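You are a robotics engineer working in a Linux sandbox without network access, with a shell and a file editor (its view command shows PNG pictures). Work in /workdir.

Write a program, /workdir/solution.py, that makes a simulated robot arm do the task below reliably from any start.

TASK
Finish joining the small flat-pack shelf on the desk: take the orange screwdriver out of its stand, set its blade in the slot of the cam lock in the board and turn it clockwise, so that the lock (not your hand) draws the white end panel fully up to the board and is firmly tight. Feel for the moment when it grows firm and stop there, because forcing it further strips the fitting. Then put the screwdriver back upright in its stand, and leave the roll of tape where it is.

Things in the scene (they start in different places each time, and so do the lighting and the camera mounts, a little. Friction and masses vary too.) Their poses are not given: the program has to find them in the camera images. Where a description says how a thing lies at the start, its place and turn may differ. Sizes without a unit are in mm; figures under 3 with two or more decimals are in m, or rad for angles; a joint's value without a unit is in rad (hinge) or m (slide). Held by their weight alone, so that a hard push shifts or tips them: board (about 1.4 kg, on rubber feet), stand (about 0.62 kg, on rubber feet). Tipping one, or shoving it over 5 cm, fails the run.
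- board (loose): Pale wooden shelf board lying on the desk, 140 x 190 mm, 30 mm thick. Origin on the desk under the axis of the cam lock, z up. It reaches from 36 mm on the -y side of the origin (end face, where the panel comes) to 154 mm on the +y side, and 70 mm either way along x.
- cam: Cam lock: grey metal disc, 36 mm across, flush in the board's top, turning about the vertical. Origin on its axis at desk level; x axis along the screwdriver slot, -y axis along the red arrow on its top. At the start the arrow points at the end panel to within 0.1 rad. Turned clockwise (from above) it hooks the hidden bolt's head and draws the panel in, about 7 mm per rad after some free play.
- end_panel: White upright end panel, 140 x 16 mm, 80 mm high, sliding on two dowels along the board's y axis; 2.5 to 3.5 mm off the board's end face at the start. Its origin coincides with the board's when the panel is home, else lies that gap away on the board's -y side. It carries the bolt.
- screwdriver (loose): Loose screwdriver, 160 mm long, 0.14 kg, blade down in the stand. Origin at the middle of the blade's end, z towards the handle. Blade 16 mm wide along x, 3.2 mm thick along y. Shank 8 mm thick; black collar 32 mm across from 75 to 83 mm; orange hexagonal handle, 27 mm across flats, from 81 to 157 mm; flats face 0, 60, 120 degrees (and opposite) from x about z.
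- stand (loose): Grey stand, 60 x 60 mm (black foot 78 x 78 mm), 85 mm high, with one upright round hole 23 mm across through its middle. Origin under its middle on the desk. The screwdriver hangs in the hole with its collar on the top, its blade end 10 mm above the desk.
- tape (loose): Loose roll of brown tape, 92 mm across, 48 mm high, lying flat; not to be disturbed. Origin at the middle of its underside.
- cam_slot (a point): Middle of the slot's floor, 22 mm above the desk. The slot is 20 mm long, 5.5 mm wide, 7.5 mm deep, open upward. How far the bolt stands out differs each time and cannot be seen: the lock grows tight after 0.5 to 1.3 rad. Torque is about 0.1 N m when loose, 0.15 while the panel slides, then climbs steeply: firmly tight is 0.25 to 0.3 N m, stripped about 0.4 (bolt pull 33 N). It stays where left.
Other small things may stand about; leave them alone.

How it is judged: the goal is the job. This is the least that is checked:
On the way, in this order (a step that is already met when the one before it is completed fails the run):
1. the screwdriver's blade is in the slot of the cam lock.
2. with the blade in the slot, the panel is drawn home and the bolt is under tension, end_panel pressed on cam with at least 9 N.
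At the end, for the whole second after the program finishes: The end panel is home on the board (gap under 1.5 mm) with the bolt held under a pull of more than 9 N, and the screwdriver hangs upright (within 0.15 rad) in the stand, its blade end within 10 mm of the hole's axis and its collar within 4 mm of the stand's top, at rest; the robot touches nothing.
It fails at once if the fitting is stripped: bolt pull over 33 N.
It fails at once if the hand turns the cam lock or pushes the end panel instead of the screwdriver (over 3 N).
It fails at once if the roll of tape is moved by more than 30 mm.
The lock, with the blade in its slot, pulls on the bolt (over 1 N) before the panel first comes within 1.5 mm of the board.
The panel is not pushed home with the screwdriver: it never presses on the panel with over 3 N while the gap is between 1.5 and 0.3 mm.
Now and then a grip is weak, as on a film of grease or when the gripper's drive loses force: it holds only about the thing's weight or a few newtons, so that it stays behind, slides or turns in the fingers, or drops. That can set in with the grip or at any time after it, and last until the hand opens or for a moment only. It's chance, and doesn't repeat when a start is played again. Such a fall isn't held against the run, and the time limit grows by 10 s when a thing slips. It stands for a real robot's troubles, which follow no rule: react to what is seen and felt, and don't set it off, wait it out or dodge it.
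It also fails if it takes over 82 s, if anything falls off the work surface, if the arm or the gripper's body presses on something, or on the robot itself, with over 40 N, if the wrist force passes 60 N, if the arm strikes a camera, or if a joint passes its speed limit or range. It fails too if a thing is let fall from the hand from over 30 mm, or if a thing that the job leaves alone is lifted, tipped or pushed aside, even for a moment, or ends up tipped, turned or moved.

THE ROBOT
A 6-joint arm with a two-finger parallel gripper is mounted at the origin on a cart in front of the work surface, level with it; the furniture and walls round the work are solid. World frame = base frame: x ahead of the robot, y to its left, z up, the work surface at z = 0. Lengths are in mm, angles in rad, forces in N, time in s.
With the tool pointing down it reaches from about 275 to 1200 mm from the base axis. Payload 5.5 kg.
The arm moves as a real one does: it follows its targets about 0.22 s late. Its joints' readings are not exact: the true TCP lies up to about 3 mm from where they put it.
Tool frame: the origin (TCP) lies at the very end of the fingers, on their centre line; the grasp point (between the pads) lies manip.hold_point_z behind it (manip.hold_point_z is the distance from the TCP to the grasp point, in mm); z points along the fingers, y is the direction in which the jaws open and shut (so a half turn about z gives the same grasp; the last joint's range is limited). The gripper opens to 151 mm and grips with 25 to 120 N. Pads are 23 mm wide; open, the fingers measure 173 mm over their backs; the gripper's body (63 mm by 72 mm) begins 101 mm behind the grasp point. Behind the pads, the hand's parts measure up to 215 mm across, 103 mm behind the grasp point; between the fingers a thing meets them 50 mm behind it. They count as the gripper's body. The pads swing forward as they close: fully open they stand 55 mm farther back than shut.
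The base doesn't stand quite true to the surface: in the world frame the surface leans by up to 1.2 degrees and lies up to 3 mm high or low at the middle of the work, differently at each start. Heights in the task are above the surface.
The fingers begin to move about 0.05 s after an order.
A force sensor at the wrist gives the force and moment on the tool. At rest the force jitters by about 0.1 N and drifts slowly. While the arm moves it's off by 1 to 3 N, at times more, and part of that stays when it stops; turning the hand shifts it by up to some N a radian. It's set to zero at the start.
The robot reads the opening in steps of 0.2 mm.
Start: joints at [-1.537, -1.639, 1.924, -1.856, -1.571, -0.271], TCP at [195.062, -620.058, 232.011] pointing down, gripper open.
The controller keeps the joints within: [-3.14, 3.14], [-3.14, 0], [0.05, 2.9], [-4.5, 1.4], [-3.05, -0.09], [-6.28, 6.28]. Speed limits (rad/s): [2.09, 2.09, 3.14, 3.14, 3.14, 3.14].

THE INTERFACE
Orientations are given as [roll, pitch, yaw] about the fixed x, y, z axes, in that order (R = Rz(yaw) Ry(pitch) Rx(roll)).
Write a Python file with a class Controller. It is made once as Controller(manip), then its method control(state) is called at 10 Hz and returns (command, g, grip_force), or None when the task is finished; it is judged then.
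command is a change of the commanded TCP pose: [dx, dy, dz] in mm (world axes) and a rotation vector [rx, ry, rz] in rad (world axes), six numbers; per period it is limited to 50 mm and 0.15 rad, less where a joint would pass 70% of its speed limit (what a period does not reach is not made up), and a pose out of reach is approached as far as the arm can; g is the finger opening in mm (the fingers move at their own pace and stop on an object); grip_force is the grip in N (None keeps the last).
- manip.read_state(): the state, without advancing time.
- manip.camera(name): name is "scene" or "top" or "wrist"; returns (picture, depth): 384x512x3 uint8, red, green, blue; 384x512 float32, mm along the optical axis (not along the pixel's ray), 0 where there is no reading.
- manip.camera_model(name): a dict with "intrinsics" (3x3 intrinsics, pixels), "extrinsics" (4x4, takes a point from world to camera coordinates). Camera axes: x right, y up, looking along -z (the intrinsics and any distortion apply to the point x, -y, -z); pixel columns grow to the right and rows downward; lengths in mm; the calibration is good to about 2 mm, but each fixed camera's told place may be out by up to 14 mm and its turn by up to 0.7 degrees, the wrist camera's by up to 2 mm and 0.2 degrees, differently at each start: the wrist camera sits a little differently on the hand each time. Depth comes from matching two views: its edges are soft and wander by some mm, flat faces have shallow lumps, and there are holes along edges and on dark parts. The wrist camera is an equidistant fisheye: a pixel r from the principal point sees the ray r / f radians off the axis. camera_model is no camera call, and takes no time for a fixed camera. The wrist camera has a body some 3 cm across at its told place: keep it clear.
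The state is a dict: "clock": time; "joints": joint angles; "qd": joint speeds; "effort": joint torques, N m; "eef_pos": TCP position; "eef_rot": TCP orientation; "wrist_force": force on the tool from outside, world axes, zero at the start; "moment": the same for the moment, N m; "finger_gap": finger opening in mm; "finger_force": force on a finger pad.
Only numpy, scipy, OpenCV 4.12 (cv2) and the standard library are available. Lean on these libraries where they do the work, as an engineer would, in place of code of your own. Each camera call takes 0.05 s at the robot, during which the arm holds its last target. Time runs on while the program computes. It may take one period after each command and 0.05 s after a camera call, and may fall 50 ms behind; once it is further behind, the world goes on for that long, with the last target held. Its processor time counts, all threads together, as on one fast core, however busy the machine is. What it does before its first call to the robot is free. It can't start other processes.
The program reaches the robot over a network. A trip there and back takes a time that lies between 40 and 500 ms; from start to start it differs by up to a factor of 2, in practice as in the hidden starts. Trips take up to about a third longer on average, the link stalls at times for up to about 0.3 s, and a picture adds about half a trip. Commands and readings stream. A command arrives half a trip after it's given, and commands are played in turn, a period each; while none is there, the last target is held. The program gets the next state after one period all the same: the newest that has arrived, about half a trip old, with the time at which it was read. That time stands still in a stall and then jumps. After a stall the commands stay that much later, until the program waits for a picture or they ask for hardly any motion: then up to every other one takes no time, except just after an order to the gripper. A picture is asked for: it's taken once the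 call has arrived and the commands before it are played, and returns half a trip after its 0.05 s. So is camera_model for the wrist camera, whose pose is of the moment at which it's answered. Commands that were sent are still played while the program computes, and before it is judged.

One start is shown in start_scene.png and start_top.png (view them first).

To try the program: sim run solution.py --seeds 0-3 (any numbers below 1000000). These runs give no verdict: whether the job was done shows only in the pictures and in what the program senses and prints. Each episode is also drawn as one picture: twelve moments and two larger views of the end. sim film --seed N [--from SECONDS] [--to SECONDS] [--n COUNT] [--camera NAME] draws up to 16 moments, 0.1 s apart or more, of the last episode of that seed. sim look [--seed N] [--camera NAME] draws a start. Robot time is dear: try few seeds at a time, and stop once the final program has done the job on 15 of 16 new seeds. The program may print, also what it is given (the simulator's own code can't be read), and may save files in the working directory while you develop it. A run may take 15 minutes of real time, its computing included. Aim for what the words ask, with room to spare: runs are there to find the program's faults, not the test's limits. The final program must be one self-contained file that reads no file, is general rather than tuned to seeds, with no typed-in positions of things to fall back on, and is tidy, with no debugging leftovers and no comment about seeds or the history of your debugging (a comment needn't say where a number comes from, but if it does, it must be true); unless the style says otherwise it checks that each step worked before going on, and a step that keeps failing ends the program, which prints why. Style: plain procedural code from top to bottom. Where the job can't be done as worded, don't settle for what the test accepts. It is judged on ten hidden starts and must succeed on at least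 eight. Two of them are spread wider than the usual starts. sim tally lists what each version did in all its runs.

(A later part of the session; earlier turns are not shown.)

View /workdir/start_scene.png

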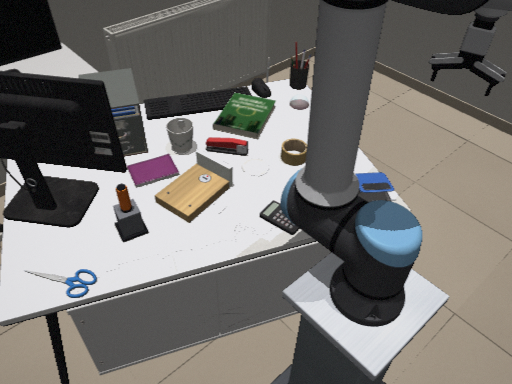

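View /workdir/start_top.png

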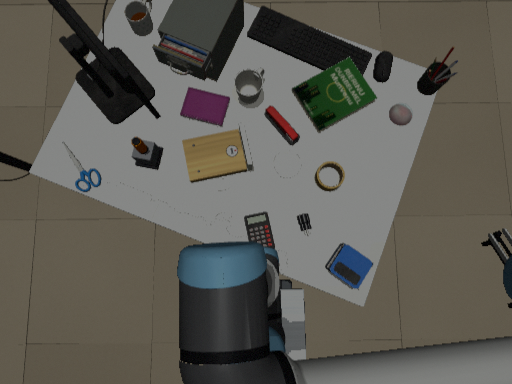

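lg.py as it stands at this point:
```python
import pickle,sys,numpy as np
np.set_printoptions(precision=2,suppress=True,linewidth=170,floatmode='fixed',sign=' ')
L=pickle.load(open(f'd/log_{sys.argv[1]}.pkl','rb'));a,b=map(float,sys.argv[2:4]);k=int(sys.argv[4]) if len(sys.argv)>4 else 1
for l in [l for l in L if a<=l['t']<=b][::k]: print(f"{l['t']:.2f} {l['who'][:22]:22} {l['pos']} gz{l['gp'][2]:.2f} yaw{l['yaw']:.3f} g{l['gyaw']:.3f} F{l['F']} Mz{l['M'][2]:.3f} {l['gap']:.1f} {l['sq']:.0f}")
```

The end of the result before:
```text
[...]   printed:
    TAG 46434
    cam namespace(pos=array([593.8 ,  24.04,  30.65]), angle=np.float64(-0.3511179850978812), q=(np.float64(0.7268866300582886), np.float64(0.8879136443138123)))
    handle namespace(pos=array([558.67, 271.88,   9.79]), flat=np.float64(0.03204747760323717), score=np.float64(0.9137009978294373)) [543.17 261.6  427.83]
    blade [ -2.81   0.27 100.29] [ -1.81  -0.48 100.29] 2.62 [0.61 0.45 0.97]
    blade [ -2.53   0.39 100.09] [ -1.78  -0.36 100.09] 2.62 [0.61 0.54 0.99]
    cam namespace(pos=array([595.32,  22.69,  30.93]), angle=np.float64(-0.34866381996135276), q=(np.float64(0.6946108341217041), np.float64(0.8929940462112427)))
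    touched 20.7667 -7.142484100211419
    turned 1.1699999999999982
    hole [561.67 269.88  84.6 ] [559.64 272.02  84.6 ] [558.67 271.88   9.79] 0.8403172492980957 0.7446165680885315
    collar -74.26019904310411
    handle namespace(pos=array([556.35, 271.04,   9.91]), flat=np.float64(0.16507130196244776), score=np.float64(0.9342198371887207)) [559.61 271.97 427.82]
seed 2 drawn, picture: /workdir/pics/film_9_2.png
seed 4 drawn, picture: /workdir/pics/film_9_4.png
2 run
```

```bash
cd /workdir; python3 lg.py 45667 17.5 34; python3 lg.py 46434 20 36 2
```

View /workdir/pics/film_9_2.png

```text
17.56 seat_blade/lower/step  [ 521.67   41.03  133.80] gz133.51 yaw-0.826 g-0.826 F[-0.03  0.06 -1.37] Mz-0.001 25.3 60
17.65 seat_blade/lower/step  [ 521.66   41.04  133.79] gz133.11 yaw-0.826 g-0.826 F[ 0.03 -0.05 -1.48] Mz-0.007 25.3 60
17.76 seat_blade/lower/step  [ 521.66   41.03  133.79] gz132.71 yaw-0.826 g-0.826 F[ 0.10  0.07 -1.44] Mz0.005 25.3 60
17.86 seat_blade/lower/step  [ 521.68   41.04  133.67] gz132.31 yaw-0.826 g-0.826 F[-0.12  0.09 -1.32] Mz-0.001 25.3 60
17.96 seat_blade/lower/step  [ 521.67   41.04  133.39] gz131.91 yaw-0.826 g-0.826 F[-0.11 -0.02 -1.44] Mz-0.008 25.3 60
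18.06 seat_blade/lower/step  [ 521.66   41.05  133.05] gz131.51 yaw-0.826 g-0.826 F[-0.02  0.02 -1.33] Mz-0.006 25.3 60
18.16 seat_blade/lower/step  [ 521.67   41.03  132.68] gz131.11 yaw-0.826 g-0.826 F[ 0.23  0.00 -1.23] Mz-0.002 25.3 60
18.26 seat_blade/lower/step  [ 521.67   41.03  132.29] gz130.71 yaw-0.826 g-0.826 F[ 0.22  0.18 -1.03] Mz-0.004 25.3 60
18.36 seat_blade/lower/step  [ 521.66   41.04  131.89] gz130.31 yaw-0.826 g-0.826 F[ 0.01  0.09 -1.06] Mz-0.013 25.3 60
18.46 seat_blade/lower/step  [ 521.66   41.04  131.49] gz129.91 yaw-0.826 g-0.826 F[ 0.09  0.14 -1.14] Mz0.003 25.3 60
18.56 seat_blade/lower/step  [ 521.66   41.03  131.09] gz129.51 yaw-0.826 g-0.826 F[-0.02  0.18 -1.37] Mz0.005 25.3 60
18.66 seat_blade/lower/step  [ 521.66   41.04  130.70] gz129.11 yaw-0.826 g-0.826 F[ 0.02  0.04 -1.22] Mz0.003 25.3 60
18.76 seat_blade/lower/step  [ 521.66   41.05  130.29] gz128.71 yaw-0.826 g-0.826 F[-0.08  0.18 -1.25] Mz-0.016 25.3 60
18.86 seat_blade/lower/step  [ 521.66   41.04  129.89] gz128.31 yaw-0.826 g-0.826 F[ 0.11  0.21 -1.20] Mz-0.004 25.3 60
18.95 seat_blade/lower/step  [ 521.66   41.04  129.53] gz127.91 yaw-0.826 g-0.826 F[ 0.08  0.29 -1.29] Mz-0.014 25.3 60
18.97 seat_blade/lower/step  [ 521.67   41.03  129.47] gz127.51 yaw-0.826 g-0.826 F[ 0.06  0.30 -1.32] Mz-0.019 25.3 60
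19.16 seat_blade/lower/step  [ 521.67   41.04  128.71] gz127.11 yaw-0.826 g-0.826 F[-0.08  0.19 -1.34] Mz-0.008 25.3 60
19.26 seat_blade/lower/step  [ 521.65   41.04  128.42] gz126.71 yaw-0.826 g-0.826 F[-0.07 -0.01 -1.25] Mz0.010 25.3 60
19.36 seat_blade/lower/step  [ 521.67   41.03  128.16] gz126.31 yaw-0.826 g-0.826 F[ 0.03  0.13 -1.37] Mz-0.008 25.3 60
19.46 seat_blade/lower/step  [ 521.67   41.03  127.84] gz125.91 yaw-0.826 g-0.826 F[ 0.18  0.08 -1.43] Mz0.002 25.3 60
19.56 seat_blade/lower/step  [ 521.67   41.04  127.48] gz125.51 yaw-0.826 g-0.826 F[ 0.06  0.08 -1.48] Mz0.008 25.3 60
19.66 seat_blade/lower/step  [ 521.67   41.03  127.08] gz125.11 yaw-0.826 g-0.826 F[ 0.09  0.06 -1.29] Mz-0.001 25.3 60
19.76 seat_blade/lower/step  [ 521.67   41.03  126.70] gz124.71 yaw-0.826 g-0.826 F[ 0.06 -0.11 -1.14] Mz0.012 25.3 60
19.86 seat_blade/lower/step  [ 521.65   41.03  126.28] gz124.31 yaw-0.826 g-0.826 F[-0.08 -0.10 -1.37] Mz0.003 25.3 60
19.96 seat_blade/lower/step  [ 521.67   41.03  125.90] gz123.91 yaw-0.826 g-0.826 F[ 0.09  0.20 -1.47] Mz-0.010 25.3 60
20.06 seat_blade/lower/step  [ 521.66   41.03  125.49] gz123.51 yaw-0.826 g-0.826 F[-0.01  0.03 -1.35] Mz-0.013 25.3 60
20.16 seat_blade/lower/step  [ 521.65   41.04  125.09] gz123.11 yaw-0.826 g-0.826 F[-0.00  0.00 -1.34] Mz0.002 25.3 60
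20.26 seat_blade/lower/step  [ 521.74   41.00  124.77] gz125.39 yaw-0.826 g-0.826 F[-0.52 -0.16  1.88] Mz0.004 25.3 60
20.36 seat_blade/lower/settl [ 521.94   40.91  124.63] gz125.39 yaw-0.826 g-0.826 F[-1.53 -0.29  5.86] Mz0.004 25.3 61
20.45 seat_blade/lower/settl [ 522.14   40.82  124.52] gz125.39 yaw-0.826 g-0.826 F[-2.28 -0.34  9.58] Mz0.006 25.3 61
20.56 seat_blade/lower/settl [ 522.35   40.74  124.42] gz125.39 yaw-0.826 g-0.826 F[-2.87 -0.43 12.49] Mz-0.001 25.3 62
20.65 seat_blade/lower/settl [ 522.18   40.82  124.63] gz125.39 yaw-0.826 g-0.826 F[-1.91  0.03  5.78] Mz0.007 25.3 61
20.76 seat_blade/lower/settl [ 521.83   40.96  124.85] gz125.39 yaw-0.826 g-0.826 F[-0.47  0.07 -0.54] Mz-0.005 25.3 60
20.86 tighten/step           [ 521.69   41.02  125.02] gz125.39 yaw-0.826 g-0.836 F[-0.05 -0.20 -1.48] Mz0.003 25.3 60
20.95 tighten/step           [ 521.66   41.03  125.14] gz125.39 yaw-0.826 g-0.846 F[ 0.05 -0.09 -1.32] Mz0.003 25.3 60
21.06 tighten/step           [ 521.66   41.04  125.23] gz125.39 yaw-0.826 g-0.856 F[ 0.06  0.16 -1.34] Mz-0.003 25.3 60
21.16 tighten/step           [ 521.66   41.01  125.26] gz125.39 yaw-0.829 g-0.866 F[-0.03  0.03 -1.51] Mz0.007 25.3 60
21.26 tighten/step           [ 521.64   40.97  125.28] gz125.39 yaw-0.836 g-0.876 F[-0.18  0.25 -1.34] Mz-0.009 25.3 60
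21.36 tighten/step           [ 521.59   40.96  125.27] gz125.39 yaw-0.844 g-0.886 F[-0.14  0.09 -1.11] Mz0.000 25.3 60
21.46 tighten/step           [ 521.56   40.92  125.28] gz125.39 yaw-0.854 g-0.896 F[ 0.04 -0.11 -1.33] Mz0.001 25.3 60
21.56 tighten/step           [ 521.53   40.89  125.28] gz125.39 yaw-0.863 g-0.906 F[ 0.09  0.05 -1.39] Mz-0.010 25.3 60
21.66 tighten/step           [ 521.51   40.88  125.29] gz125.39 yaw-0.873 g-0.916 F[ 0.18  0.24 -1.15] Mz-0.001 25.3 60
21.76 tighten/step           [ 521.50   40.86  125.29] gz125.39 yaw-0.883 g-0.926 F[ 0.54  0.40 -1.46] Mz-0.003 25.2 60
21.86 tighten/step           [ 521.48   40.84  125.29] gz125.39 yaw-0.893 g-0.936 F[ 0.85  0.46 -1.49] Mz0.010 25.2 60
21.96 tighten/step           [ 521.46   40.83  125.30] gz125.39 yaw-0.903 g-0.946 F[ 0.89  0.59 -1.59] Mz0.005 25.2 60
22.05 tighten/step           [ 521.44   40.82  125.30] gz125.39 yaw-0.912 g-0.956 F[ 1.25  0.86 -1.56] Mz0.017 25.2 60
22.16 tighten/step           [ 521.43   40.82  125.32] gz125.39 yaw-0.923 g-0.966 F[ 1.07  1.27 -1.60] Mz0.014 25.2 60
22.26 tighten/step           [ 521.41   40.79  125.32] gz125.39 yaw-0.933 g-0.976 F[ 1.45  1.40 -1.82] Mz0.031 25.2 60
22.36 tighten/step           [ 521.39   40.78  125.32] gz125.39 yaw-0.943 g-0.986 F[ 1.72  1.82 -1.94] Mz0.018 25.2 60
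22.46 tighten/step           [ 521.38   40.77  125.34] gz125.39 yaw-0.953 g-0.996 F[ 1.67  1.74 -2.00] Mz0.027 25.2 60
22.56 tighten/step           [ 521.36   40.77  125.34] gz125.39 yaw-0.963 g-1.006 F[ 2.06  2.05 -2.19] Mz0.027 25.2 60
22.66 tighten/step           [ 521.35   40.76  125.35] gz125.39 yaw-0.973 g-1.016 F[ 2.14  2.30 -2.24] Mz0.013 25.2 60
22.76 tighten/step           [ 521.33   40.75  125.35] gz125.39 yaw-0.983 g-1.026 F[ 2.15  2.42 -2.11] Mz0.026 25.2 60
22.86 tighten/step           [ 521.32   40.74  125.35] gz125.39 yaw-0.993 g-1.036 F[ 2.38  2.95 -2.35] Mz0.027 25.2 60
22.96 tighten/step           [ 521.29   40.75  125.34] gz125.39 yaw-1.003 g-1.046 F[ 2.31  3.12 -2.65] Mz0.052 25.2 60
23.06 tighten/step           [ 521.27   40.73  125.36] gz125.39 yaw-1.013 g-1.056 F[ 2.56  2.99 -2.41] Mz0.063 25.2 60
23.16 tighten/step           [ 521.24   40.72  125.35] gz125.39 yaw-1.023 g-1.066 F[ 2.72  3.03 -2.27] Mz0.100 25.2 60
23.26 tighten/step           [ 521.21   40.71  125.35] gz125.39 yaw-1.033 g-1.076 F[ 2.71  3.19 -2.63] Mz0.108 25.2 60
23.36 tighten/step           [ 521.19   40.70  125.36] gz125.39 yaw-1.043 g-1.086 F[ 2.83  3.45 -2.49] Mz0.108 25.2 60
23.46 tighten/step           [ 521.16   40.69  125.36] gz125.39 yaw-1.053 g-1.096 F[ 2.77  3.13 -2.38] Mz0.106 25.2 60
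23.56 tighten/step           [ 521.14   40.66  125.36] gz125.39 yaw-1.063 g-1.106 F[ 3.00  3.06 -2.53] Mz0.115 25.2 60
23.66 tighten/step           [ 521.11   40.65  125.36] gz125.39 yaw-1.073 g-1.116 F[ 2.92  3.15 -2.80] Mz0.115 25.2 60
23.75 tighten/step           [ 521.08   40.64  125.35] gz125.39 yaw-1.082 g-1.126 F[ 3.09  3.29 -2.43] Mz0.104 25.2 60
23.86 tighten/step           [ 521.06   40.63  125.36] gz125.39 yaw-1.093 g-1.136 F[ 3.00  3.05 -2.41] Mz0.103 25.2 60
23.96 tighten/step           [ 521.03   40.61  125.36] gz125.39 yaw-1.103 g-1.146 F[ 2.89  3.08 -2.58] Mz0.094 25.2 60
24.06 tighten/step           [ 520.99   40.61  125.36] gz125.39 yaw-1.113 g-1.156 F[ 2.95  3.10 -2.59] Mz0.112 25.2 60
24.15 tighten/step           [ 520.97   40.59  125.36] gz125.39 yaw-1.122 g-1.166 F[ 3.09  3.20 -2.66] Mz0.100 25.2 60
24.24 tighten/step           [ 520.94   40.58  125.37] gz125.39 yaw-1.131 g-1.176 F[ 3.07  3.17 -2.53] Mz0.109 25.2 60
24.36 tighten/step           [ 520.91   40.57  125.36] gz125.39 yaw-1.143 g-1.186 F[ 2.89  3.05 -2.78] Mz0.110 25.2 60
24.46 tighten/step           [ 520.89   40.55  125.37] gz125.39 yaw-1.153 g-1.196 F[ 3.09  2.98 -2.62] Mz0.107 25.2 60
24.56 tighten/step           [ 520.86   40.55  125.36] gz125.39 yaw-1.163 g-1.206 F[ 3.22  2.81 -2.56] Mz0.126 25.2 60
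24.66 tighten/step           [ 520.82   40.54  125.36] gz125.39 yaw-1.173 g-1.216 F[ 3.13  2.89 -2.68] Mz0.108 25.2 60
24.76 tighten/step           [ 520.80   40.53  125.36] gz125.39 yaw-1.183 g-1.226 F[ 2.97  3.06 -2.99] Mz0.112 25.2 60
24.86 tighten/step           [ 520.77   40.52  125.37] gz125.39 yaw-1.193 g-1.236 F[ 2.99  2.97 -2.66] Mz0.116 25.2 60
24.96 tighten/step           [ 520.74   40.50  125.38] gz125.39 yaw-1.203 g-1.246 F[ 3.22  3.17 -3.00] Mz0.109 25.2 60
25.06 tighten/step           [ 520.70   40.50  125.36] gz125.39 yaw-1.213 g-1.256 F[ 2.97  3.02 -3.03] Mz0.111 25.2 60
25.15 tighten/step           [ 520.69   40.48  125.37] gz125.39 yaw-1.222 g-1.266 F[ 3.21  3.20 -3.16] Mz0.113 25.2 60
25.26 tighten/step           [ 520.65   40.47  125.38] gz125.39 yaw-1.233 g-1.276 F[ 3.27  2.92 -3.18] Mz0.104 25.2 60
25.35 tighten/step           [ 520.62   40.46  125.37] gz125.39 yaw-1.242 g-1.286 F[ 2.85  2.78 -3.24] Mz0.105 25.2 60
25.46 tighten/step           [ 520.59   40.47  125.38] gz125.39 yaw-1.253 g-1.296 F[ 2.96  2.93 -3.04] Mz0.121 25.2 60
25.56 tighten/step           [ 520.56   40.46  125.37] gz125.39 yaw-1.263 g-1.306 F[ 3.22  2.71 -2.79] Mz0.131 25.2 60
25.66 tighten/step           [ 520.54   40.44  125.38] gz125.39 yaw-1.273 g-1.316 F[ 3.34  2.87 -2.80] Mz0.142 25.2 60
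25.76 tighten/step           [ 520.50   40.44  125.37] gz125.39 yaw-1.283 g-1.326 F[ 3.64  2.75 -3.05] Mz0.155 25.2 60
25.86 tighten/step           [ 520.47   40.44  125.38] gz125.39 yaw-1.293 g-1.336 F[ 3.47  2.76 -3.28] Mz0.164 25.2 60
25.96 tighten/step           [ 520.45   40.43  125.38] gz125.39 yaw-1.303 g-1.346 F[ 3.55  2.81 -3.07] Mz0.174 25.2 60
26.06 tighten/step           [ 520.42   40.43  125.37] gz125.39 yaw-1.313 g-1.356 F[ 3.41  3.06 -3.26] Mz0.189 25.2 60
26.16 tighten/step           [ 520.38   40.42  125.37] gz125.39 yaw-1.323 g-1.366 F[ 3.40  2.76 -3.45] Mz0.164 25.2 60
26.26 tighten/step           [ 520.36   40.41  125.38] gz125.39 yaw-1.333 g-1.376 F[ 3.36  2.68 -3.35] Mz0.194 25.2 60
26.36 tighten/step           [ 520.33   40.42  125.38] gz125.39 yaw-1.343 g-1.386 F[ 3.48  2.88 -3.48] Mz0.176 25.2 60
26.46 tighten/step           [ 520.29   40.40  125.37] gz125.39 yaw-1.353 g-1.396 F[ 3.53  2.64 -3.43] Mz0.169 25.2 60
26.55 tighten/step           [ 520.27   40.40  125.38] gz125.39 yaw-1.362 g-1.406 F[ 3.44  2.51 -3.56] Mz0.180 25.2 60
26.66 tighten/step           [ 520.23   40.41  125.37] gz125.39 yaw-1.373 g-1.416 F[ 3.57  2.79 -3.30] Mz0.183 25.2 60
26.76 tighten/step           [ 520.20   40.39  125.37] gz125.39 yaw-1.383 g-1.426 F[ 3.67  2.55 -3.40] Mz0.185 25.2 60
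26.86 tighten/step           [ 520.16   40.39  125.37] gz125.39 yaw-1.393 g-1.436 F[ 3.40  2.59 -3.27] Mz0.183 25.2 60
26.96 tighten/step           [ 520.14   40.39  125.38] gz125.39 yaw-1.403 g-1.446 F[ 3.36  2.62 -3.59] Mz0.185 25.2 60
27.06 tighten/step           [ 520.12   40.40  125.39] gz125.39 yaw-1.413 g-1.456 F[ 3.68  2.82 -3.54] Mz0.187 25.2 60
27.16 tighten/step           [ 520.10   40.39  125.38] gz125.39 yaw-1.423 g-1.466 F[ 4.20  2.64 -3.88] Mz0.191 25.2 60
27.26 tighten/step           [ 520.07   40.38  125.39] gz125.39 yaw-1.433 g-1.476 F[ 3.89  2.76 -3.87] Mz0.178 25.2 60
27.36 tighten/step           [ 520.04   40.37  125.40] gz125.39 yaw-1.443 g-1.486 F[ 3.91  2.83 -4.08] Mz0.180 25.2 60
27.46 tighten/step           [ 520.02   40.38  125.40] gz125.39 yaw-1.453 g-1.496 F[ 3.85  2.33 -4.02] Mz0.179 25.2 60
27.56 tighten/step           [ 519.98   40.38  125.39] gz125.39 yaw-1.463 g-1.506 F[ 3.89  2.17 -3.96] Mz0.188 25.2 60
27.66 tighten/step           [ 519.95   40.37  125.39] gz125.39 yaw-1.473 g-1.516 F[ 3.99  2.34 -3.84] Mz0.192 25.2 60
27.76 tighten/step           [ 519.92   40.37  125.40] gz125.39 yaw-1.483 g-1.526 F[ 4.06  2.69 -3.82] Mz0.180 25.2 60
27.86 tighten/step           [ 519.89   40.38  125.39] gz125.39 yaw-1.493 g-1.536 F[ 3.90  2.42 -3.98] Mz0.185 25.2 60
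27.96 tighten/step           [ 519.86   40.38  125.39] gz125.39 yaw-1.503 g-1.546 F[ 4.18  2.53 -4.11] Mz0.180 25.2 60
28.06 tighten/step           [ 519.82   40.39  125.39] gz125.39 yaw-1.513 g-1.556 F[ 4.06  2.23 -4.11] Mz0.186 25.2 60
28.16 tighten/step           [ 519.80   40.37  125.40] gz125.39 yaw-1.523 g-1.566 F[ 3.99  2.20 -4.08] Mz0.184 25.2 60
28.26 tighten/step           [ 519.76   40.38  125.39] gz125.39 yaw-1.533 g-1.576 F[ 4.14  2.22 -3.87] Mz0.197 25.2 60
28.36 tighten/step           [ 519.73   40.38  125.39] gz125.39 yaw-1.543 g-1.586 F[ 4.02  2.24 -3.77] Mz0.174 25.2 60
28.46 tighten/step           [ 519.70   40.39  125.40] gz125.39 yaw-1.553 g-1.596 F[ 4.39  2.24 -3.99] Mz0.201 25.2 60
28.56 tighten/step           [ 519.67   40.40  125.40] gz125.39 yaw-1.563 g-1.606 F[ 4.26  2.16 -3.87] Mz0.183 25.2 60
28.66 tighten/step           [ 519.64   40.40  125.39] gz125.39 yaw-1.573 g-1.616 F[ 4.37  1.97 -4.04] Mz0.183 25.2 60
28.76 tighten/step           [ 519.61   40.41  125.39] gz125.39 yaw-1.583 g-1.626 F[ 4.25  2.29 -4.07] Mz0.184 25.2 60
28.86 tighten/step           [ 519.58   40.41  125.39] gz125.39 yaw-1.593 g-1.636 F[ 4.22  2.33 -3.81] Mz0.181 25.2 60
28.95 tighten/step           [ 519.55   40.41  125.40] gz125.39 yaw-1.602 g-1.646 F[ 4.04  2.16 -3.95] Mz0.182 25.2 60
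29.06 tighten/step           [ 519.52   40.42  125.39] gz125.39 yaw-1.613 g-1.656 F[ 4.08  1.91 -3.92] Mz0.177 25.2 60
29.16 tighten/step           [ 519.48   40.41  125.39] gz125.39 yaw-1.623 g-1.666 F[ 4.13  2.03 -3.95] Mz0.178 25.2 60
29.26 tighten/step           [ 519.46   40.43  125.39] gz125.39 yaw-1.633 g-1.676 F[ 3.94  1.95 -3.80] Mz0.197 25.2 60
29.36 tighten/step           [ 519.42   40.44  125.39] gz125.39 yaw-1.643 g-1.686 F[ 4.13  2.05 -3.94] Mz0.176 25.2 60
29.46 tighten/step           [ 519.39   40.44  125.39] gz125.39 yaw-1.653 g-1.696 F[ 4.13  1.94 -3.95] Mz0.189 25.2 60
29.56 tighten/step           [ 519.37   40.45  125.40] gz125.39 yaw-1.663 g-1.706 F[ 4.11  2.11 -3.76] Mz0.206 25.2 60
29.66 tighten/step           [ 519.33   40.45  125.40] gz125.39 yaw-1.673 g-1.716 F[ 3.92  1.97 -3.97] Mz0.182 25.2 60
29.76 tighten/step           [ 519.30   40.47  125.39] gz125.39 yaw-1.683 g-1.726 F[ 3.74  2.04 -4.16] Mz0.195 25.2 60
29.86 tighten/step           [ 519.28   40.47  125.40] gz125.39 yaw-1.693 g-1.736 F[ 3.88  1.73 -4.25] Mz0.181 25.2 60
29.95 tighten/step           [ 519.24   40.48  125.39] gz125.39 yaw-1.702 g-1.746 F[ 3.82  1.61 -3.95] Mz0.182 25.2 60
30.06 tighten/step           [ 519.21   40.48  125.40] gz125.39 yaw-1.713 g-1.756 F[ 4.06  1.82 -4.11] Mz0.178 25.2 60
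30.16 tighten/step           [ 519.18   40.50  125.40] gz125.39 yaw-1.723 g-1.766 F[ 3.98  1.83 -4.10] Mz0.202 25.2 60
30.26 tighten/step           [ 519.15   40.51  125.40] gz125.39 yaw-1.733 g-1.776 F[ 4.28  1.76 -4.35] Mz0.209 25.2 60
30.36 tighten/step           [ 519.12   40.51  125.39] gz125.39 yaw-1.743 g-1.786 F[ 4.29  1.68 -4.15] Mz0.214 25.2 60
30.46 tighten/step           [ 519.10   40.53  125.40] gz125.39 yaw-1.753 g-1.796 F[ 4.16  1.56 -4.53] Mz0.215 25.2 60
30.56 tighten/average_load/s [ 519.06   40.53  125.40] gz125.39 yaw-1.763 g-1.796 F[ 4.54  1.55 -4.66] Mz0.246 25.2 60
30.63 tighten/average_load/s [ 519.06   40.55  125.41] gz125.39 yaw-1.771 g-1.796 F[ 4.22  1.57 -4.64] Mz0.252 25.2 60
30.63 tighten/average_load/s [ 519.06   40.55  125.41] gz125.39 yaw-1.771 g-1.796 F[ 4.22  1.57 -4.64] Mz0.252 25.2 60
30.63 tighten/average_load/s [ 519.06   40.55  125.41] gz125.39 yaw-1.771 g-1.796 F[ 4.22  1.57 -4.64] Mz0.252 25.2 60
30.96 tighten/average_load/s [ 518.99   40.57  125.41] gz125.39 yaw-1.793 g-1.796 F[ 4.46  1.45 -4.56] Mz0.271 25.2 60
31.06 tighten/average_load/s [ 518.99   40.57  125.42] gz125.39 yaw-1.794 g-1.796 F[ 4.66  1.45 -4.72] Mz0.262 25.2 60
31.16 tighten/average_load/s [ 518.98   40.58  125.40] gz125.39 yaw-1.795 g-1.796 F[ 4.61  1.55 -4.67] Mz0.270 25.2 60
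31.26 tighten/average_load/s [ 518.99   40.57  125.41] gz125.39 yaw-1.795 g-1.796 F[ 4.61  1.49 -4.66] Mz0.270 25.2 60
31.36 tighten/average_load/s [ 518.99   40.57  125.41] gz125.39 yaw-1.795 g-1.796 F[ 4.62  1.45 -4.62] Mz0.281 25.2 60
31.46 tighten/average_load/s [ 518.99   40.57  125.40] gz125.39 yaw-1.795 g-1.796 F[ 4.57  1.51 -4.71] Mz0.280 25.2 60
31.56 tighten/move/glide/ste [ 518.99   40.57  125.41] gz125.39 yaw-1.795 g-1.736 F[ 4.61  1.58 -4.62] Mz0.262 25.2 60
31.66 tighten/move/glide/ste [ 518.98   40.58  125.41] gz125.39 yaw-1.795 g-1.676 F[ 4.63  1.50 -4.55] Mz0.262 25.2 60
31.76 tighten/move/settle/st [ 518.99   40.56  125.41] gz125.39 yaw-1.787 g-1.676 F[ 4.72  1.30 -4.83] Mz0.213 25.2 60
31.86 tighten/move/settle/st [ 519.00   40.56  125.41] gz125.39 yaw-1.755 g-1.676 F[ 4.98  1.63 -4.89] Mz0.115 25.2 60
31.96 tighten/move/settle/st [ 519.02   40.54  125.42] gz125.39 yaw-1.718 g-1.676 F[ 4.79  1.51 -5.08] Mz0.058 25.2 60
32.06 tighten/move/settle/st [ 519.02   40.54  125.44] gz125.39 yaw-1.695 g-1.676 F[ 4.25  1.86 -3.78] Mz0.035 25.2 61
32.16 tighten/move/settle/st [ 519.01   40.53  125.45] gz125.39 yaw-1.684 g-1.676 F[ 4.20  1.62 -3.73] Mz0.033 25.2 61
32.26 withdraw/move/glide/st [ 519.00   40.54  125.45] gz126.43 yaw-1.679 g-1.676 F[ 4.12  1.46 -3.68] Mz0.049 25.2 61
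32.36 withdraw/move/glide/st [ 518.99   40.54  125.45] gz129.02 yaw-1.677 g-1.676 F[ 4.13  1.48 -3.63] Mz0.039 25.2 61
32.46 withdraw/move/glide/st [ 518.97   40.54  125.57] gz132.39 yaw-1.676 g-1.676 F[ 3.85  1.63 -3.80] Mz0.042 25.2 61
32.48 withdraw/move/glide/st [ 518.97   40.54  125.63] gz135.76 yaw-1.676 g-1.676 F[ 3.85  1.60 -3.78] Mz0.039 25.2 61
32.66 withdraw/move/glide/st [ 518.82   40.59  127.94] gz138.35 yaw-1.676 g-1.676 F[ 3.20  1.66 -3.68] Mz0.030 25.2 61
32.76 withdraw/move/glide/st [ 518.81   40.58  130.48] gz139.39 yaw-1.676 g-1.676 F[ 2.40  1.48 -2.99] Mz0.040 25.2 61
32.86 withdraw/move/settle/s [ 518.64   40.42  133.33] gz139.39 yaw-1.676 g-1.676 F[-0.28  0.04 -1.46] Mz-0.006 25.2 61
32.95 withdraw/move/settle/s [ 518.64   40.38  135.75] gz139.39 yaw-1.676 g-1.676 F[-0.33 -0.05 -1.35] Mz-0.002 25.2 61
33.05 withdraw/move/settle/s [ 518.65   40.38  137.60] gz139.39 yaw-1.676 g-1.676 F[-0.13 -0.14 -1.13] Mz0.009 25.2 61
33.16 withdraw/move/settle/s [ 518.64   40.38  138.60] gz139.39 yaw-1.676 g-1.676 F[-0.19 -0.28 -1.34] Mz0.003 25.2 61
33.26 put_back/glide/step    [ 518.63   40.38  139.00] gz145.35 yaw-1.676 g-1.676 F[-0.16 -0.20 -1.32] Mz-0.008 25.2 61
33.53 put_back/glide/step    [ 518.59   40.39  139.26] gz160.26 yaw-1.676 g-1.676 F[-0.17 -0.15 -1.48] Mz0.006 25.2 61
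33.63 put_back/glide/step    [ 518.47   40.41  140.38] gz179.65 yaw-1.676 g-1.676 F[-0.25 -0.06 -2.12] Mz-0.001 25.2 61
33.73 put_back/glide/step    [ 518.37   40.44  145.43] gz199.03 yaw-1.676 g-1.676 F[ 0.10 -0.45 -2.94] Mz-0.004 25.2 61
33.83 put_back/glide/step    [ 518.50   40.41  156.17] gz213.94 yaw-1.676 g-1.676 F[-1.02 -0.18 -2.16] Mz0.018 25.2 61
33.93 put_back/glide/step    [ 518.81   40.33  171.42] gz219.91 yaw-1.676 g-1.676 F[-0.19 -0.58 -2.40] Mz-0.005 25.2 61
20.06 seat_blade/lower/step  [ 596.05   21.13  124.43] gz122.72 yaw-0.872 g-0.872 F[ 0.25 -0.12 -1.61] Mz0.006 25.3 60
20.27 seat_blade/lower/step  [ 596.18   21.07  123.75] gz124.30 yaw-0.872 g-0.872 F[-0.40 -0.12  2.69] Mz-0.002 25.3 60
20.47 seat_blade/lower/settl [ 596.57   20.90  123.51] gz124.30 yaw-0.872 g-0.872 F[-2.37 -0.18 10.51] Mz-0.003 25.3 61
20.67 seat_blade/lower/settl [ 596.29   21.03  123.82] gz124.30 yaw-0.872 g-0.872 F[-0.62  0.06  1.05] Mz0.011 25.3 60
20.87 tighten/step           [ 596.05   21.13  124.03] gz124.30 yaw-0.872 g-0.892 F[ 0.26 -0.11 -1.45] Mz0.001 25.3 60
21.07 tighten/step           [ 596.04   21.12  124.12] gz124.30 yaw-0.874 g-0.912 F[ 0.06 -0.02 -1.49] Mz0.001 25.3 60
21.27 tighten/step           [ 596.01   21.11  124.14] gz124.30 yaw-0.888 g-0.932 F[-0.03  0.11 -1.39] Mz0.007 25.3 60
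21.47 tighten/step           [ 596.00   21.09  124.17] gz124.30 yaw-0.907 g-0.952 F[ 0.26 -0.01 -1.38] Mz-0.005 25.3 60
21.67 tighten/step           [ 595.96   21.08  124.15] gz124.30 yaw-0.927 g-0.972 F[ 0.13  0.17 -1.43] Mz-0.002 25.3 60
21.86 tighten/step           [ 595.93   21.07  124.14] gz124.30 yaw-0.946 g-0.992 F[-0.03  0.26 -1.71] Mz-0.011 25.3 60
22.07 tighten/step           [ 595.92   21.07  124.16] gz124.30 yaw-0.967 g-1.012 F[ 0.54  0.41 -1.49] Mz-0.008 25.2 60
22.26 tighten/step           [ 595.92   21.08  124.18] gz124.30 yaw-0.986 g-1.032 F[ 0.99  0.80 -1.81] Mz-0.002 25.2 60
22.47 tighten/step           [ 595.91   21.10  124.18] gz124.30 yaw-1.007 g-1.052 F[ 0.92  1.00 -1.93] Mz0.015 25.2 60
22.67 tighten/step           [ 595.91   21.12  124.18] gz124.30 yaw-1.027 g-1.072 F[ 1.33  1.18 -2.14] Mz0.008 25.2 60
22.86 tighten/step           [ 595.91   21.12  124.19] gz124.30 yaw-1.046 g-1.092 F[ 1.16  1.03 -2.21] Mz0.063 25.2 60
23.07 tighten/step           [ 595.88   21.13  124.18] gz124.30 yaw-1.066 g-1.112 F[ 1.34  1.17 -2.18] Mz0.088 25.2 60
23.27 tighten/step           [ 595.86   21.13  124.20] gz124.30 yaw-1.086 g-1.132 F[ 1.33  1.19 -1.85] Mz0.111 25.2 60
23.47 tighten/step           [ 595.84   21.13  124.20] gz124.30 yaw-1.106 g-1.152 F[ 1.16  1.16 -2.03] Mz0.114 25.2 60
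23.67 tighten/step           [ 595.79   21.14  124.17] gz124.30 yaw-1.126 g-1.172 F[ 0.95  0.98 -2.15] Mz0.113 25.2 60
23.87 tighten/step           [ 595.78   21.12  124.19] gz124.30 yaw-1.146 g-1.192 F[ 1.21  1.06 -1.97] Mz0.116 25.2 60
24.07 tighten/step           [ 595.76   21.13  124.19] gz124.30 yaw-1.166 g-1.212 F[ 1.38  1.10 -1.79] Mz0.114 25.2 60
24.27 tighten/step           [ 595.72   21.12  124.18] gz124.30 yaw-1.186 g-1.232 F[ 1.03  1.00 -2.10] Mz0.118 25.2 60
24.47 tighten/step           [ 595.71   21.12  124.18] gz124.30 yaw-1.206 g-1.252 F[ 1.26  1.02 -2.12] Mz0.103 25.2 60
24.67 tighten/step           [ 595.68   21.13  124.18] gz124.30 yaw-1.226 g-1.272 F[ 1.05  1.26 -2.05] Mz0.109 25.2 60
24.87 tighten/step           [ 595.64   21.13  124.18] gz124.30 yaw-1.246 g-1.292 F[ 0.92  0.88 -1.93] Mz0.115 25.2 60
25.07 tighten/step           [ 595.61   21.13  124.18] gz124.30 yaw-1.266 g-1.312 F[ 1.10  0.86 -2.18] Mz0.104 25.2 60
25.27 tighten/step           [ 595.60   21.13  124.18] gz124.30 yaw-1.286 g-1.332 F[ 1.05  1.14 -2.04] Mz0.112 25.2 60
25.47 tighten/step           [ 595.58   21.14  124.18] gz124.30 yaw-1.306 g-1.352 F[ 0.76  0.80 -2.11] Mz0.118 25.2 60
25.67 tighten/step           [ 595.54   21.15  124.19] gz124.30 yaw-1.326 g-1.372 F[ 1.09  0.90 -2.00] Mz0.102 25.2 60
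25.87 tighten/step           [ 595.52   21.14  124.19] gz124.30 yaw-1.346 g-1.392 F[ 1.02  0.83 -2.01] Mz0.104 25.2 60
26.07 tighten/step           [ 595.49   21.13  124.19] gz124.30 yaw-1.366 g-1.412 F[ 1.03  1.00 -2.07] Mz0.113 25.2 60
26.27 tighten/step           [ 595.45   21.16  124.17] gz124.30 yaw-1.386 g-1.432 F[ 0.93  0.77 -1.99] Mz0.108 25.2 60
26.47 tighten/step           [ 595.44   21.16  124.19] gz124.30 yaw-1.406 g-1.452 F[ 0.55  0.94 -1.88] Mz0.110 25.2 60
26.66 tighten/step           [ 595.41   21.15  124.19] gz124.30 yaw-1.426 g-1.472 F[ 0.93  0.97 -2.16] Mz0.121 25.2 60
26.86 tighten/step           [ 595.37   21.17  124.19] gz124.30 yaw-1.446 g-1.492 F[ 0.81  0.92 -1.83] Mz0.115 25.2 60
27.07 tighten/step           [ 595.33   21.18  124.17] gz124.30 yaw-1.466 g-1.512 F[ 0.74  1.08 -1.80] Mz0.111 25.2 60
27.27 tighten/step           [ 595.32   21.19  124.19] gz124.30 yaw-1.486 g-1.532 F[ 0.87  0.91 -1.61] Mz0.110 25.2 60
27.47 tighten/step           [ 595.29   21.21  124.19] gz124.30 yaw-1.506 g-1.552 F[ 0.79  0.76 -2.00] Mz0.103 25.2 60
27.66 tighten/step           [ 595.26   21.22  124.18] gz124.30 yaw-1.526 g-1.572 F[ 0.56  0.72 -1.64] Mz0.113 25.2 60
27.87 tighten/step           [ 595.25   21.23  124.19] gz124.30 yaw-1.546 g-1.592 F[ 0.85  0.62 -1.68] Mz0.139 25.2 60
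28.06 tighten/step           [ 595.22   21.24  124.18] gz124.30 yaw-1.566 g-1.612 F[ 0.82  0.93 -2.21] Mz0.145 25.2 60
28.27 tighten/step           [ 595.21   21.26  124.19] gz124.30 yaw-1.586 g-1.632 F[ 1.24  0.76 -2.18] Mz0.182 25.2 60
28.47 tighten/step           [ 595.18   21.27  124.19] gz124.30 yaw-1.606 g-1.652 F[ 1.04  0.81 -1.99] Mz0.200 25.2 60
28.67 tighten/step           [ 595.14   21.28  124.19] gz124.30 yaw-1.626 g-1.672 F[ 0.90  0.54 -1.81] Mz0.184 25.2 60
28.86 tighten/step           [ 595.12   21.30  124.19] gz124.30 yaw-1.646 g-1.692 F[ 1.15  0.93 -2.16] Mz0.210 25.2 60
29.07 tighten/step           [ 595.10   21.32  124.20] gz124.30 yaw-1.666 g-1.712 F[ 1.11  1.03 -2.19] Mz0.198 25.2 60
29.27 tighten/step           [ 595.07   21.33  124.19] gz124.30 yaw-1.686 g-1.732 F[ 0.89  0.60 -2.22] Mz0.207 25.2 60
29.47 tighten/step           [ 595.04   21.36  124.18] gz124.30 yaw-1.706 g-1.752 F[ 1.11  0.81 -2.05] Mz0.203 25.2 60
29.67 tighten/step           [ 595.01   21.37  124.19] gz124.30 yaw-1.726 g-1.772 F[ 1.01  0.63 -2.21] Mz0.207 25.2 60
29.87 tighten/step           [ 594.99   21.38  124.19] gz124.30 yaw-1.746 g-1.792 F[ 1.10  0.70 -1.69] Mz0.209 25.2 60
30.07 tighten/step           [ 594.97   21.40  124.18] gz124.30 yaw-1.766 g-1.812 F[ 0.93  0.76 -2.06] Mz0.208 25.2 60
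30.27 tighten/step           [ 594.94   21.42  124.19] gz124.30 yaw-1.786 g-1.832 F[ 1.14  0.91 -2.13] Mz0.209 25.2 60
30.47 tighten/step           [ 594.93   21.43  124.20] gz124.30 yaw-1.806 g-1.852 F[ 1.27  0.97 -2.27] Mz0.192 25.2 60
30.67 tighten/step           [ 594.90   21.47  124.19] gz124.30 yaw-1.826 g-1.872 F[ 1.02  0.95 -2.12] Mz0.209 25.2 60
30.87 tighten/step           [ 594.87   21.48  124.19] gz124.30 yaw-1.846 g-1.892 F[ 0.94  0.79 -1.98] Mz0.210 25.2 60
31.07 tighten/step           [ 594.85   21.49  124.19] gz124.30 yaw-1.866 g-1.912 F[ 0.76  0.84 -2.18] Mz0.204 25.2 60
31.27 tighten/step           [ 594.83   21.52  124.18] gz124.30 yaw-1.886 g-1.932 F[ 0.87  0.56 -2.05] Mz0.205 25.2 60
31.47 tighten/step           [ 594.81   21.56  124.19] gz124.30 yaw-1.906 g-1.952 F[ 0.85  0.72 -2.03] Mz0.208 25.2 60
31.67 tighten/step           [ 594.77   21.57  124.17] gz124.30 yaw-1.926 g-1.972 F[ 0.74  0.87 -1.88] Mz0.210 25.2 60
31.87 tighten/step           [ 594.78   21.59  124.20] gz124.30 yaw-1.946 g-1.992 F[ 1.09  0.48 -2.29] Mz0.226 25.2 60
32.07 tighten/step           [ 594.73   21.62  124.18] gz124.30 yaw-1.966 g-2.012 F[ 0.78  0.50 -2.13] Mz0.208 25.2 60
32.27 tighten/step           [ 594.72   21.64  124.19] gz124.30 yaw-1.986 g-2.032 F[ 0.95  0.51 -2.30] Mz0.221 25.2 60
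32.47 tighten/average_load/s [ 594.71   21.66  124.19] gz124.30 yaw-2.006 g-2.042 F[ 1.06  0.57 -2.57] Mz0.256 25.2 60
32.67 tighten/average_load/s [ 594.69   21.68  124.19] gz124.30 yaw-2.026 g-2.042 F[ 1.27  0.47 -2.36] Mz0.270 25.2 60
32.87 tighten/average_load/s [ 594.68   21.69  124.19] gz124.30 yaw-2.039 g-2.042 F[ 1.05  0.41 -2.39] Mz0.266 25.2 60
33.06 tighten/average_load/s [ 594.68   21.70  124.19] gz124.30 yaw-2.041 g-2.042 F[ 1.19  0.36 -2.47] Mz0.280 25.2 60
33.26 tighten/average_load/s [ 594.68   21.68  124.19] gz124.30 yaw-2.042 g-2.042 F[ 1.09  0.36 -2.25] Mz0.280 25.2 60
33.47 tighten/move/glide/ste [ 594.69   21.69  124.20] gz124.30 yaw-2.042 g-1.982 F[ 1.15  0.34 -2.44] Mz0.277 25.2 60
33.67 tighten/move/settle/st [ 594.68   21.69  124.19] gz124.30 yaw-2.042 g-1.922 F[ 1.21  0.40 -2.26] Mz0.279 25.2 60
33.87 tighten/move/settle/st [ 594.70   21.67  124.20] gz124.30 yaw-1.995 g-1.922 F[ 1.78  0.54 -2.54] Mz0.095 25.2 60
34.07 tighten/move/settle/st [ 594.70   21.65  124.21] gz124.30 yaw-1.940 g-1.922 F[ 1.33  0.16 -2.51] Mz0.020 25.2 60
34.27 withdraw/move/glide/st [ 594.69   21.66  124.21] gz125.33 yaw-1.926 g-1.922 F[ 1.20  0.11 -2.18] Mz0.006 25.2 60
34.47 withdraw/move/glide/st [ 594.69   21.65  124.21] gz131.30 yaw-1.923 g-1.922 F[ 1.15  0.20 -2.42] Mz0.024 25.2 60
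34.67 withdraw/move/glide/st [ 594.60   21.70  125.25] gz137.26 yaw-1.922 g-1.922 F[ 0.95  0.28 -2.41] Mz0.019 25.2 60
34.86 withdraw/move/settle/s [ 594.59   21.70  129.52] gz138.30 yaw-1.922 g-1.922 F[ 0.61  0.52 -2.63] Mz0.000 25.2 60
35.07 withdraw/move/settle/s [ 594.63   21.66  135.18] gz138.30 yaw-1.922 g-1.922 F[-0.01  0.21 -1.57] Mz-0.013 25.2 60
35.27 withdraw/move/settle/s [ 594.63   21.65  137.58] gz138.30 yaw-1.922 g-1.922 F[ 0.03  0.20 -1.72] Mz-0.016 25.2 60
35.46 put_back/glide/step    [ 594.59   21.66  138.04] gz144.34 yaw-1.922 g-1.922 F[ 0.09  0.15 -1.66] Mz-0.004 25.2 60
35.95 put_back/glide/step    [ 594.45   21.69  138.89] gz179.09 yaw-1.922 g-1.922 F[ 0.18 -0.24 -2.27] Mz-0.011 25.2 60
```

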